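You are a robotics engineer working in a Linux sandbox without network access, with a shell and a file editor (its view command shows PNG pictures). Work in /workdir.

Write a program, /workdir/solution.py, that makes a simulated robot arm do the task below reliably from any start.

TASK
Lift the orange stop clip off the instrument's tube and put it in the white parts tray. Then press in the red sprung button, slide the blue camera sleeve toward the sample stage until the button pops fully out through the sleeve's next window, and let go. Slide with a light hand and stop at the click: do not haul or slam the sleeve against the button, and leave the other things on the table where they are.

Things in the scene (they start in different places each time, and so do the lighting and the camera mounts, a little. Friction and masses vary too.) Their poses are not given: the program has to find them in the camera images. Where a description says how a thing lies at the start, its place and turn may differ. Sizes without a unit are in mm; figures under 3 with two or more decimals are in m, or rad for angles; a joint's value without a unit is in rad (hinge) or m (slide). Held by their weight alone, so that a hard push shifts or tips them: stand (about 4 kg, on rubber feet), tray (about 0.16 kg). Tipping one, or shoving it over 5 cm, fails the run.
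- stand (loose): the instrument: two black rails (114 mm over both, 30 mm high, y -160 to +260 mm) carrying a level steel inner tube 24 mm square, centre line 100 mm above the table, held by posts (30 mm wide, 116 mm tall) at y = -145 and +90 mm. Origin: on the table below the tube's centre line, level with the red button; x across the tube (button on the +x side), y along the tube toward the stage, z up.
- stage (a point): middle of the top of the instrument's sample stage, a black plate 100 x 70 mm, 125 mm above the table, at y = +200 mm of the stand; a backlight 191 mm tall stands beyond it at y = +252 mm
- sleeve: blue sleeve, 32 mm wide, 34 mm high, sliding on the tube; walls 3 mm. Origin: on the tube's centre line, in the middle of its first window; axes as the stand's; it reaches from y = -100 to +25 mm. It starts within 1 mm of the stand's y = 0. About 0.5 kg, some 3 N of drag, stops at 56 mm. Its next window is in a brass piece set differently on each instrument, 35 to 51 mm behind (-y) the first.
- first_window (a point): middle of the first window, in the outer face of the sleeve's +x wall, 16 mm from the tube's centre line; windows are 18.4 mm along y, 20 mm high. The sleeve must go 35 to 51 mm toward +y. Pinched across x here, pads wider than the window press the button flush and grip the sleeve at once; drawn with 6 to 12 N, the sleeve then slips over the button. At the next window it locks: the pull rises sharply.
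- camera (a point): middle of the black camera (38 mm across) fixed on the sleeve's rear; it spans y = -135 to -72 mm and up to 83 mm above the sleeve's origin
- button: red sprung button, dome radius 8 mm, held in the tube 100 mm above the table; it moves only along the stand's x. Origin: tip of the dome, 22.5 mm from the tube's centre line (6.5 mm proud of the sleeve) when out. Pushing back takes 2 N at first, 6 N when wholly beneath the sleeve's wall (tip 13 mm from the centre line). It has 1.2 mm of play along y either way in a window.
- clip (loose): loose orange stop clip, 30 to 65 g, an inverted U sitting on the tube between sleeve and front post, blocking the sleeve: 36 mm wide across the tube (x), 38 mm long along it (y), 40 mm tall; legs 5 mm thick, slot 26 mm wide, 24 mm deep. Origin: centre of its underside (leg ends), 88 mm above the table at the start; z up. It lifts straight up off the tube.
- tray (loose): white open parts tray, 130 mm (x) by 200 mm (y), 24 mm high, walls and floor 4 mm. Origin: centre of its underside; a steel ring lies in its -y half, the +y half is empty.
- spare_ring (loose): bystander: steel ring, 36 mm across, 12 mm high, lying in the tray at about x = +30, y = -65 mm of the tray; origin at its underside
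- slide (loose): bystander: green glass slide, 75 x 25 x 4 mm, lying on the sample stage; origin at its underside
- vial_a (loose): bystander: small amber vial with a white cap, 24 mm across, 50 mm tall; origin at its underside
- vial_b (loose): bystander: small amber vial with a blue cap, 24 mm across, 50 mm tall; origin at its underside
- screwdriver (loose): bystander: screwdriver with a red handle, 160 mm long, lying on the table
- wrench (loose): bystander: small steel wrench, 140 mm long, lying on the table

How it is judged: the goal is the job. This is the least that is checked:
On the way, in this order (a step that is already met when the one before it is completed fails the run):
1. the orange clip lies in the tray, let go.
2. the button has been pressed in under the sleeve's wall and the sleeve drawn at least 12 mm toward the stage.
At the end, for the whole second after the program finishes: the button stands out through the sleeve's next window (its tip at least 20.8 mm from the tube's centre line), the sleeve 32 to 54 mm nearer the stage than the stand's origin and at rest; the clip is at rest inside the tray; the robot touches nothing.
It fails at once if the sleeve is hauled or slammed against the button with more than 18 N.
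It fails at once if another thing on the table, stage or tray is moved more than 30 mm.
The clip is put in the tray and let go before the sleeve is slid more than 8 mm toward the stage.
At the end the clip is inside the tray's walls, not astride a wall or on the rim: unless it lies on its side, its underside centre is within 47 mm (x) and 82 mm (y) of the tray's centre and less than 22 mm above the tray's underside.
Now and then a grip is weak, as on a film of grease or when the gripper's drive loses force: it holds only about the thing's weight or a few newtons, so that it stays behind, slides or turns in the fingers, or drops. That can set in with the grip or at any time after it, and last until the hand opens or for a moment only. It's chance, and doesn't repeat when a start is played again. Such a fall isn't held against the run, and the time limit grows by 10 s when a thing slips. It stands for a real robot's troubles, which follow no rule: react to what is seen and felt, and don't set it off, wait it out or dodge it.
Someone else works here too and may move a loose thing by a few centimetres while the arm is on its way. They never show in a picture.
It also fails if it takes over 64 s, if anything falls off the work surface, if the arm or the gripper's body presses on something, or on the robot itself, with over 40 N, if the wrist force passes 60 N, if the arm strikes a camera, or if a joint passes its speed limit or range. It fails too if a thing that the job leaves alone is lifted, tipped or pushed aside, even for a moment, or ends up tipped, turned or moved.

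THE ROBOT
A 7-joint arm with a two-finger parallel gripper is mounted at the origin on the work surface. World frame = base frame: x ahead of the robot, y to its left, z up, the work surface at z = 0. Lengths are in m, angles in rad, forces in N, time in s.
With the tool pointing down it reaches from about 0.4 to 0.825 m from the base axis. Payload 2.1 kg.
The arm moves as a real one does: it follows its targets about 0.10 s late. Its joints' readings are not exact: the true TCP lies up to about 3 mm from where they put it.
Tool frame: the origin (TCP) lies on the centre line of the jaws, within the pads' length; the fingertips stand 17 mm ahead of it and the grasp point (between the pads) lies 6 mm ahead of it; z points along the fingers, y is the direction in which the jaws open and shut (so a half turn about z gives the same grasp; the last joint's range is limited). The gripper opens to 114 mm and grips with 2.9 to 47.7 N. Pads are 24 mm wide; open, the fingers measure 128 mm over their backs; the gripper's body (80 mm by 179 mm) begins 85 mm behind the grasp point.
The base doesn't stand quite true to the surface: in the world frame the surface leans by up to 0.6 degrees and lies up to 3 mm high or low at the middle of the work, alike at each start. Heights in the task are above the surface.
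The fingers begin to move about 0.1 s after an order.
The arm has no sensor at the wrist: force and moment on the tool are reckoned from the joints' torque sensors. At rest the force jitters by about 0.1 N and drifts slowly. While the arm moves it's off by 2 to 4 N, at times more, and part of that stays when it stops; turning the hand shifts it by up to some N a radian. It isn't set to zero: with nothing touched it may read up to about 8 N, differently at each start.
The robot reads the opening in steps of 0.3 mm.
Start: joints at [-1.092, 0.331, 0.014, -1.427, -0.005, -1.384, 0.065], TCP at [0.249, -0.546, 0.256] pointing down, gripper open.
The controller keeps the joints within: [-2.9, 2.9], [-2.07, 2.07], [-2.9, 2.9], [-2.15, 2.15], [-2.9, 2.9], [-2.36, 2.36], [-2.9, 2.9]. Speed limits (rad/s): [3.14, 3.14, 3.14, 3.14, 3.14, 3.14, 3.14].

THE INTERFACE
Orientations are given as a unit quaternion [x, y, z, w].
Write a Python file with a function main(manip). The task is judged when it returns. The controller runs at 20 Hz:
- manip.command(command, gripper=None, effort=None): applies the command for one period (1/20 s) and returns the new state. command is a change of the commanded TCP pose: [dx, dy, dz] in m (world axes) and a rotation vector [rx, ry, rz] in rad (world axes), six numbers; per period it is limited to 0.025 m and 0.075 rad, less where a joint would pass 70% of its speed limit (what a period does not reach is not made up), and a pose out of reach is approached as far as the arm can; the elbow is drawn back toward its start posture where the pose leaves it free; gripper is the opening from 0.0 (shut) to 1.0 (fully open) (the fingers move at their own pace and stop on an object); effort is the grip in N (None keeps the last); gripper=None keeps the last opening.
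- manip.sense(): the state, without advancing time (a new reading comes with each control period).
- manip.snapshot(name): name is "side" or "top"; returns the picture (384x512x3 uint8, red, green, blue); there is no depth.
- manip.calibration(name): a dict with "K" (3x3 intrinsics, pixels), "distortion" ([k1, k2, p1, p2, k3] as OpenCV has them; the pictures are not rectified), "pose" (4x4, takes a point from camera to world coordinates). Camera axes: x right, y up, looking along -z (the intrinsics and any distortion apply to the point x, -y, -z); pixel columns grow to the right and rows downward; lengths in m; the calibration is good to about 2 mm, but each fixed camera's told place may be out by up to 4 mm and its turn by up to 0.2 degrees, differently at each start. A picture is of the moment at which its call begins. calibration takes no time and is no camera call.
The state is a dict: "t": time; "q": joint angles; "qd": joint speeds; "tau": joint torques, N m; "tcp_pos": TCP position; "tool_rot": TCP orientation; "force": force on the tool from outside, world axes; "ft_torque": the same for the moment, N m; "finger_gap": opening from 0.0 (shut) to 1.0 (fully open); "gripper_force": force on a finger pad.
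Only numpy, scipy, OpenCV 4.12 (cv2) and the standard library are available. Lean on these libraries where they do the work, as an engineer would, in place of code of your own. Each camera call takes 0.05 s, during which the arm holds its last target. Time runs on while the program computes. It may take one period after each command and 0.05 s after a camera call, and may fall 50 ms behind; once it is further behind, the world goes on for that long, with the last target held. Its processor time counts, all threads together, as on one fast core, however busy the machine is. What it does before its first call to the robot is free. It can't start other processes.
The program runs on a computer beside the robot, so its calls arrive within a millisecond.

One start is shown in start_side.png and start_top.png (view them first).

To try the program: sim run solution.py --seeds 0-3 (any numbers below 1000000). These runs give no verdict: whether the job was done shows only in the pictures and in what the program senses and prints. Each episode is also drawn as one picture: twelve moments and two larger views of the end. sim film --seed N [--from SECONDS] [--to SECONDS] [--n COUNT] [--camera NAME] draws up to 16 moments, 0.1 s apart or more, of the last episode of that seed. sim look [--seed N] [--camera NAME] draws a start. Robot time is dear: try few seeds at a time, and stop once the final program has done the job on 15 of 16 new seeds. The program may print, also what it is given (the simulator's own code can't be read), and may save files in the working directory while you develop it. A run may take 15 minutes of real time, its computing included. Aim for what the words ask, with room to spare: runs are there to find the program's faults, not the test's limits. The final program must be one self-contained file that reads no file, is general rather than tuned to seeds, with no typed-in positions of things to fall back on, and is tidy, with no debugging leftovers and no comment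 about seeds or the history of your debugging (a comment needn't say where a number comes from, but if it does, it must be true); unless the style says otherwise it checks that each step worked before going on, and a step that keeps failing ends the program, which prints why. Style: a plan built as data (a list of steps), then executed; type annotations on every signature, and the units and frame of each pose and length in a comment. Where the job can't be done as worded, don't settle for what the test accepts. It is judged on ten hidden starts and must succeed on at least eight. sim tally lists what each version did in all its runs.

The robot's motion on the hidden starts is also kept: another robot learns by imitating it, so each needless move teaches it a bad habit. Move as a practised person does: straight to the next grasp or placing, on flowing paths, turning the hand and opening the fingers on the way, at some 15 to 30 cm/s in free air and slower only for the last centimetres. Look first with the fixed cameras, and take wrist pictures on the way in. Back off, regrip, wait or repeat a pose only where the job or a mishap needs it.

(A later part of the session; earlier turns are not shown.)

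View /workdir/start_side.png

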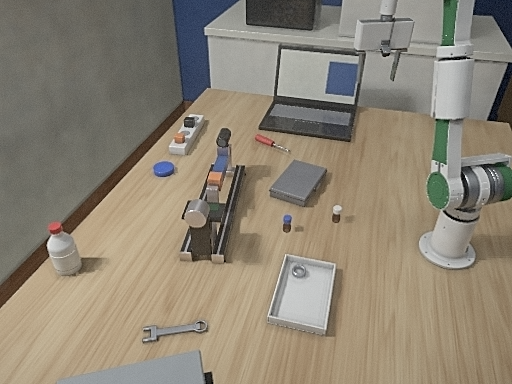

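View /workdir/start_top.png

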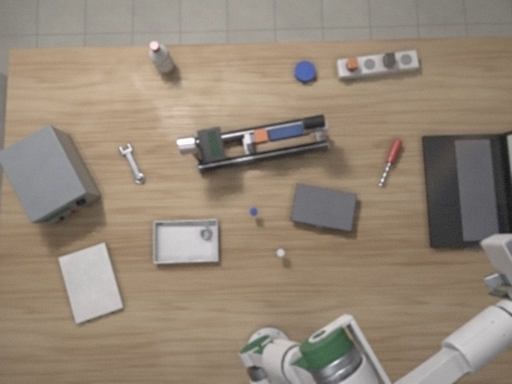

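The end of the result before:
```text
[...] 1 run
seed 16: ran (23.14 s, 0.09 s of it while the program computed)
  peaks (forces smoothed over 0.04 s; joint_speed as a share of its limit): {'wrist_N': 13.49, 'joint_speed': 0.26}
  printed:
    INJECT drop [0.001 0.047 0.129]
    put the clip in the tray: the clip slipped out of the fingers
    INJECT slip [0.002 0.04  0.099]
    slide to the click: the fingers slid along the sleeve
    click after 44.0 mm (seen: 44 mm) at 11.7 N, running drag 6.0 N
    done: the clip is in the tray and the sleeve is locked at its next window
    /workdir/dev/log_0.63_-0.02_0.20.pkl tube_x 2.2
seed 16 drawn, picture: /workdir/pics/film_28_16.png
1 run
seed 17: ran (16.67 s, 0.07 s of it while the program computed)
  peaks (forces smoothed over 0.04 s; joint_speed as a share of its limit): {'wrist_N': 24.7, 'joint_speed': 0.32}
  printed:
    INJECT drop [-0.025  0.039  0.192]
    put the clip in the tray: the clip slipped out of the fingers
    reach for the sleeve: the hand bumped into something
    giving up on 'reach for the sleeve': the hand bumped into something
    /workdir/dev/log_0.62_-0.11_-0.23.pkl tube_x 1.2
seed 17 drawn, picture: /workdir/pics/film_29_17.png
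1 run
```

```bash
cd /workdir; python3 - <<'E'
import pickle,numpy as np
np.set_printoptions(precision=1,suppress=True)
for f,n in (('dev/log_0.65_0.08_0.28.pkl',42),('dev/log_0.62_-0.11_-0.23.pkl',75)):
    d=pickle.load(open(f,'rb'))
    for l in d['log'][-n-10:-10]: print(round(l['t'],2),l['tag'],l['cmd']*1e3-[0,0,6],(l['tcp_pos']-l['cmd'])*1e3,l['force'],round(l['finger_gap']*114,1),round(l['gripper_force'],1))
    print()
E
```

View /workdir/pics/film_27_15.png

View /workdir/pics/film_29_17.png

View /workdir/pics/film_26_13.png

```text
5.42 place_clip [652.6 133.3 192.8] [ 3.7  1.7 -8.9] [ 0.5 -1.4  0.6] 36.2 15.0
5.47 place_clip [646.4 138.5 193.3] [ 8.1 -4.6 -4.3] [0.5 0.7 1.1] 36.2 15.0
5.53 place_clip [638.3 145.1 191.6] [ 13.7 -12.6   1.3] [ 2.5 -1.   0.9] 36.2 15.0
5.58 place_clip [629.  152.7 188.5] [ 17.7 -18.5   5.5] [ 1.3 -1.3  2.6] 36.2 15.0
5.62 place_clip [619.2 160.8 184.7] [ 18.5 -17.    7.4] [ 2.5 -3.4  0.8] 36.2 15.0
5.67 place_clip [609.2 169.1 180.7] [ 18.6 -15.7   8.1] [ 2.  -3.6  1. ] 36.2 15.0
5.72 place_clip [599.3 177.3 176.8] [ 18.4 -13.6   8.4] [ 0.1 -2.6 -0.1] 36.2 15.0
5.78 place_clip [589.3 185.5 172.8] [ 18.1 -11.4   8.4] [ 0.8 -2.5 -0.2] 36.2 15.0
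5.83 place_clip [579.3 193.7 168.9] [17.6 -9.7  8.4] [-0.2 -3.2  0.3] 36.2 15.0
5.88 place_clip [569.4 201.9 164.9] [17.3 -9.1  8.5] [ 2.8 -3.8  0.6] 36.2 15.0
5.92 place_clip [559.4 210.1 161. ] [17.3 -9.6  8.5] [ 2.  -4.7  0.3] 36.2 15.0
5.97 place_clip [549.4 218.3 157. ] [ 17.2 -10.    8.5] [ 1.9 -1.5  0.1] 36.2 15.0
6.03 place_clip [539.5 226.5 153.1] [ 16.9 -10.4   8.5] [ 1.6 -2.1  1.7] 36.2 15.0
6.08 place_clip [529.5 234.7 149.1] [ 16.5 -10.6   8.6] [ 1.4 -2.2  1.3] 36.2 15.0
6.12 place_clip [519.5 242.9 145.2] [ 16.1 -10.9   8.6] [ 1.2 -2.   1. ] 36.2 15.0
6.17 place_clip [504.6 255.2 139.2] [ 20.8 -15.3  10.5] [ 1.5 -0.8  2.2] 36.2 15.0
6.28 place_clip [489.6 267.5 133.3] [ 14.8 -11.7   8.6] [-1.5 -1.5  3.9] 36.2 15.0
6.33 place_clip [479.7 275.7 129.4] [ 19.3 -12.7   8.9] [ 3.  -2.   0.3] 36.2 15.0
6.38 place_clip [469.7 283.9 125.4] [ 19.9 -15.4   8.8] [ 1.3 -2.2  2. ] 36.2 15.0
6.42 place_clip [460.  291.9 121.4] [ 18.6 -18.1   8.7] [ 2.2 -3.2  1.3] 36.2 15.0
6.47 place_clip [450.9 299.4 117. ] [ 17.3 -17.    8.8] [ 3.1 -1.1  2.2] 36.2 15.0
6.53 place_clip [443.2 305.7 112.2] [ 15.  -13.8   9.7] [ 1.2 -4.1  0.8] 36.2 15.0
6.58 place_clip [437.4 310.5 106.5] [10.9 -8.8 10.8] [ 0.2 -2.1  1.2] 36.2 15.0
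6.62 place_clip [433.7 313.6 100. ] [ 6.2 -3.8 12.3] [ 0.1 -0.   1.2] 36.2 15.0
6.67 place_clip [431.8 315.2  92.8] [ 3.3 -1.5 14.8] [ 0.8 -2.6  2.3] 36.2 15.0
6.72 place_clip [431.  315.8  85.1] [ 1.1  1.5 16.2] [ 1.4 -1.5  2.9] 36.2 15.0
6.78 place_clip [430.9 315.9  73.7] [-0.8  2.8 20.3] [-0.5 -0.3  2.1] 36.2 15.0
6.88 place_clip [430.9 315.9  63.8] [-1.5  3.1 14.8] [ 0.4 -0.9  3.4] 36.2 15.0
6.92 place_clip [430.9 315.9  58.2] [-1.   2.4 14.3] [ 2.  -1.   2.2] 36.2 15.0
6.97 place_clip [430.9 315.9  53.6] [-0.1  2.2 11.7] [ 1.3 -1.3  1.9] 37.6 0.0
7.03 place_clip [430.9 315.9  49.6] [0.2 1.6 9.5] [ 0.1 -1.9  3.6] 38.2 0.4
7.08 place_clip [430.9 315.9  46. ] [0.6 1.1 8.1] [ 1.1 -2.1 13.9] 35.6 10.0
7.12 place_clip [430.9 315.9  42.4] [ 0.5  1.  11.1] [-3.4 -3.3 32.6] 35.0 20.6
7.17 place_clip [431.4 316.9  53.5] [ 0.2  0.3 -0.1] [-6.9 -6.4 38.3] 35.0 21.4
7.22 search_for_clip [431.5 317.   53.5] [0.1 0.2 0.3] [-2.6 -5.1 19.2] 35.0 15.1
7.28 search_for_clip [431.6 317.1  53.5] [0.  0.1 0.7] [ 0.  -3.4 12.4] 34.7 13.4
7.33 search_for_clip [431.6 317.1  53.4] [1.3 0.2 0.4] [ 0.2 -2.6  3. ] 37.6 1.0
7.38 search_for_clip [431.6 317.1  53.4] [1.2 0.3 0. ] [ 0.3 -1.9  2. ] 43.1 0.0
7.42 search_for_clip [431.6 317.2  53.4] [ 0.1 -1.6 -0.5] [-0.1 -0.2  0.3] 49.4 0.0
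7.47 search_for_clip [431.6 317.2  53.4] [-1.2 -3.  -0.9] [ 0.1 -1.5  2.4] 56.0 0.0
7.78 search_for_clip [431.6 317.2  53.5] [-1.2 -0.6 -1. ] [ 0.1 -1.3  1.3] 66.0 0.0
7.83 search_for_clip [430.4 316.5  52.5] [0.2 0.2 0.1] [ 0.3 -1.4  1.6] 66.0 0.0

10.82 place_clip [509.5 -21.5  66.7] [ -0.6   0.  -15.7] [ 1.  -4.1 -3.7] 39.6 15.0
10.87 place_clip [509.5 -21.5  74.7] [ -0.2   0.  -15.7] [ 0.2 -5.7 -3.6] 39.6 15.0
10.92 place_clip [509.4 -21.5  82.6] [ -0.    0.  -15.5] [ 0.7 -2.7 -3. ] 39.6 15.0
10.97 place_clip [509.3 -21.7  90.3] [  0.2   0.2 -15.1] [ 0.6 -2.8 -2.5] 39.6 15.0
11.02 place_clip [508.8 -22.3  97.1] [  0.7   0.8 -14. ] [ 2.  -1.4 -1.3] 39.6 15.0
11.07 place_clip [507.7 -23.6 102.5] [  1.7   1.8 -12.1] [ 1.  -1.5 -2.4] 39.6 15.0
11.12 place_clip [505.9 -25.7 106.4] [ 2.9  3.4 -9.5] [ 1.9 -3.  -2. ] 39.6 15.0
11.17 place_clip [503.5 -28.7 108.7] [ 4.1  5.6 -6.6] [ 0.8 -1.6 -2.8] 39.6 15.0
11.22 place_clip [500.5 -32.3 109.7] [ 5.2  7.8 -4. ] [ 0.9 -0.4 -2.1] 39.6 15.0
11.27 place_clip [497.3 -36.2 110. ] [ 6.4  8.4 -1.4] [ 1.1 -1.6 -2.3] 39.6 15.0
11.32 place_clip [493.9 -40.3 110. ] [8.2 8.6 0.5] [ 1.2 -2.1 -2.9] 39.6 15.0
11.37 place_clip [490.5 -44.4 110. ] [9.  8.7 1.3] [ 1.5 -1.7 -2.1] 39.6 15.0
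11.42 place_clip [487.1 -48.5 110. ] [8.6 8.7 1.4] [ 2.2 -2.6 -2.6] 39.6 15.0
11.47 place_clip [483.7 -52.5 110. ] [8.5 8.6 1.3] [ 2.2 -0.3 -1.7] 39.6 15.0
11.52 place_clip [480.3 -56.6 110. ] [8.5 8.5 1.3] [ 1.1 -1.6 -1.5] 39.6 15.0
11.57 place_clip [476.9 -60.7 110. ] [8.5 8.4 1.3] [ 1.1 -0.5 -1.8] 39.6 15.0
11.62 place_clip [473.5 -64.8 110. ] [8.5 8.4 1.4] [ 1.7 -1.8 -3.2] 39.6 15.0
11.67 place_clip [470.1 -68.9 110. ] [8.5 8.3 1.4] [ 0.7 -0.9 -1.1] 39.6 15.0
11.72 place_clip [466.7 -73.  110. ] [8.5 8.3 1.4] [ 3.1 -0.6 -0.7] 39.6 15.0
11.77 place_clip [463.3 -77.1 110. ] [8.5 8.3 1.4] [ 2.  -0.8 -0.3] 39.6 15.0
11.82 place_clip [459.9 -81.2 110. ] [8.5 8.3 1.4] [ 2.4 -1.2 -2.5] 39.6 15.0
11.87 place_clip [456.5 -85.3 110. ] [8.6 8.3 1.4] [ 2.2  0.8 -0.4] 39.6 15.0
11.92 place_clip [453.1 -89.4 110. ] [8.6 8.4 1.4] [ 2.3  0.3 -1.3] 39.6 15.0
11.97 place_clip [448.  -95.5 110. ] [10.3 10.5  1.4] [ 2.1 -0.8  1.5] 39.6 15.0
12.07 place_clip [ 442.9 -101.7  110. ] [7.2 8.3 1.6] [ 3.1  0.8 -1.3] 39.6 15.0
12.12 place_clip [ 439.5 -105.7  110. ] [7.  9.  1.4] [ 2.3  1.2 -1.8] 39.6 15.0
12.17 place_clip [ 436.1 -109.8  110. ] [7.3 9.4 1.4] [ 1.9  0.4 -0.2] 39.6 15.0
12.22 place_clip [ 432.7 -113.9  110. ] [7.5 9.5 1.5] [ 1.  -0.3 -0.4] 39.6 15.0
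12.27 place_clip [ 429.3 -118.   110. ] [7.6 9.4 1.5] [ 1.8  1.2 -0.3] 39.6 15.0
12.32 place_clip [ 425.9 -122.1  110. ] [7.6 9.3 1.5] [ 1.3  1.5 -1.9] 39.6 15.0
12.37 place_clip [ 422.5 -126.2  110. ] [7.6 9.2 1.5] [ 2.   0.9 -2.5] 39.6 15.0
12.42 place_clip [ 419.1 -130.3  110. ] [7.6 9.1 1.5] [ 0.6  0.8 -1.2] 39.6 15.0
12.47 place_clip [ 415.7 -134.4  110. ] [7.6 9.1 1.5] [ 3.   3.1 -1.8] 39.6 15.0
12.52 place_clip [ 412.3 -138.5  110. ] [7.6 9.  1.5] [ 2.2  0.5 -2.4] 39.6 15.0
12.57 place_clip [ 408.9 -142.6  110. ] [7.6 9.  1.5] [ 2.9  0.8 -0.1] 39.6 15.0
12.62 place_clip [ 405.5 -146.7  110. ] [7.6 9.  1.5] [ 1.8  1.5 -0.4] 39.6 15.0
12.67 place_clip [ 402.1 -150.8  110. ] [7.7 9.  1.5] [ 2.3  0.2 -1.6] 39.6 15.0
12.72 place_clip [ 398.7 -154.8  110. ] [7.7 8.9 1.5] [ 2.2  2.4 -1.9] 39.6 15.0
12.77 place_clip [ 395.3 -158.9  110. ] [7.7 8.9 1.6] [ 3.9  0.7 -1.1] 39.6 15.0
12.82 place_clip [ 391.9 -163.   110. ] [7.7 8.9 1.6] [ 4.6  0.5 -1.5] 39.6 15.0
12.87 place_clip [ 388.5 -167.1  110. ] [7.7 8.9 1.6] [ 2.8  1.9 -2.3] 39.6 15.0
12.92 place_clip [ 385.1 -171.2  110. ] [7.8 8.9 1.6] [ 3.4  1.9 -0.7] 39.6 15.0
12.97 place_clip [ 381.7 -175.3  110. ] [7.8 8.8 1.6] [ 2.8  1.8 -1.9] 39.6 15.0
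13.02 place_clip [ 378.3 -179.4  110. ] [7.8 8.8 1.6] [ 3.7 -0.  -0.8] 39.6 15.0
13.07 place_clip [ 374.9 -183.5  110. ] [7.8 8.8 1.6] [ 3.1  0.6 -2.5] 39.6 15.0
13.12 place_clip [ 371.5 -187.5  109.9] [7.8 8.7 1.7] [ 3.6  0.3 -2.3] 39.6 15.0
13.17 place_clip [ 368.3 -191.4  109.4] [7.6 8.4 2.2] [ 4.6  1.6 -0.2] 39.6 15.0
13.22 place_clip [ 365.6 -194.7  107.9] [7.2 7.7 3.4] [ 4.6  0.3 -0.5] 39.6 15.0
13.27 place_clip [ 363.4 -197.3  105. ] [6.3 6.3 5.6] [ 4.6  2.2 -1.5] 39.6 15.0
13.32 place_clip [ 361.9 -199.1  100.5] [5.  4.3 8.9] [ 4.  -1.  -1.3] 39.6 15.0
13.37 place_clip [ 361.1 -200.1   94.4] [ 3.9  3.1 12. ] [4.5 0.1 0.3] 39.6 15.0
13.42 place_clip [ 360.8 -200.5   87.2] [ 3.1  1.8 14.2] [ 3.4 -0.2 -0.5] 39.6 15.0
13.47 place_clip [ 360.7 -200.6   79.6] [ 2.4  1.  15.2] [3.5 0.7 1.1] 39.6 15.0
13.52 place_clip [ 360.7 -200.6   68.8] [ 1.7  0.8 18.6] [3.5 1.1 0.2] 39.6 15.0
13.62 place_clip [ 360.7 -200.6   59.7] [ 1.6 -0.3 12.9] [ 3.3 -0.3 -1.8] 39.6 15.0
13.67 place_clip [ 360.7 -200.6   54.8] [ 1.6 -0.6 12.1] [ 3.9  0.5 -1.2] 39.6 15.0
13.72 place_clip [ 360.7 -200.6   50.7] [ 1.5 -0.8 10.1] [ 3.6  0.8 -0.5] 39.6 15.0
13.77 place_clip [ 360.7 -200.6   47. ] [ 1.2 -0.8  8.5] [ 3.2  1.2 -1.4] 39.6 15.0
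13.82 place_clip [ 360.7 -200.6   43.4] [ 1.  -0.6  7.5] [ 4.4  0.3 -1.6] 39.6 15.0
13.87 place_clip [ 360.7 -200.6   40. ] [ 0.8 -0.5  6.9] [ 2.7 -1.2 -0.7] 39.6 15.0
13.92 place_clip [ 360.7 -200.6   36.6] [ 0.7 -0.4  6.4] [ 2.3 -0.7 -0.9] 39.6 15.0
13.97 place_clip [ 360.7 -200.6   33.6] [ 0.5 -0.3  5.8] [ 2.8  0.2 -0.2] 39.6 15.0
14.02 place_clip [ 360.7 -200.6   31.1] [ 0.4 -0.2  5. ] [ 3.4  0.8 -0.5] 39.6 15.0
14.07 place_clip [ 360.7 -200.6   29. ] [ 0.2 -0.2  4. ] [ 4.   0.6 -1.5] 39.6 15.0
14.12 place_clip [ 360.7 -200.6   27.4] [ 0.1 -0.   4.8] [ 3.2  2.5 22.1] 39.6 15.0
14.17 place_clip [ 360.8 -200.6   32.2] [ 0.   0.  -0.2] [ 1.   3.6 27.3] 39.6 15.0
14.22 place_clip [ 360.8 -200.6   32.1] [ 0.2 -0.2  0.1] [ 1.6  2.2 17.9] 39.6 15.0
14.27 place_clip [ 360.8 -200.6   32.1] [ 0.2 -0.2  0.2] [ 2.6  1.1 12. ] 39.6 15.0
14.32 place_clip [ 360.8 -200.6   32.1] [ 1.2  0.6 -0.8] [ 5.  2. -3.] 42.5 0.0
14.37 place_clip [ 360.9 -200.6   32. ] [ 0.9  0.1 -0.6] [ 4.4  2.  -0.8] 48.0 0.0
14.42 place_clip [ 360.9 -200.6   32. ] [ 0.8 -0.4 -0.7] [ 3.9  1.2 -0.7] 54.3 0.0
14.47 reach_sleeve [ 360.9 -200.6   32.1] [ 0.6 -0.5 -0.8] [ 3.7  1.2 -1.2] 60.9 0.0
14.52 reach_sleeve [ 361.5 -201.1   31.3] [-0.2  0.4  0. ] [ 4.3  0.9 -1. ] 64.3 0.0
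14.82 search_for_clip [ 361.5 -201.1   31.3] [-0.4  0.3 -0.8] [ 4.8  1.4 -1.4] 66.0 0.0
14.87 search_for_clip [ 361.1 -200.9   30.6] [-0. -0.  0.] [ 4.4  1.5 -1.5] 66.0 0.0
```

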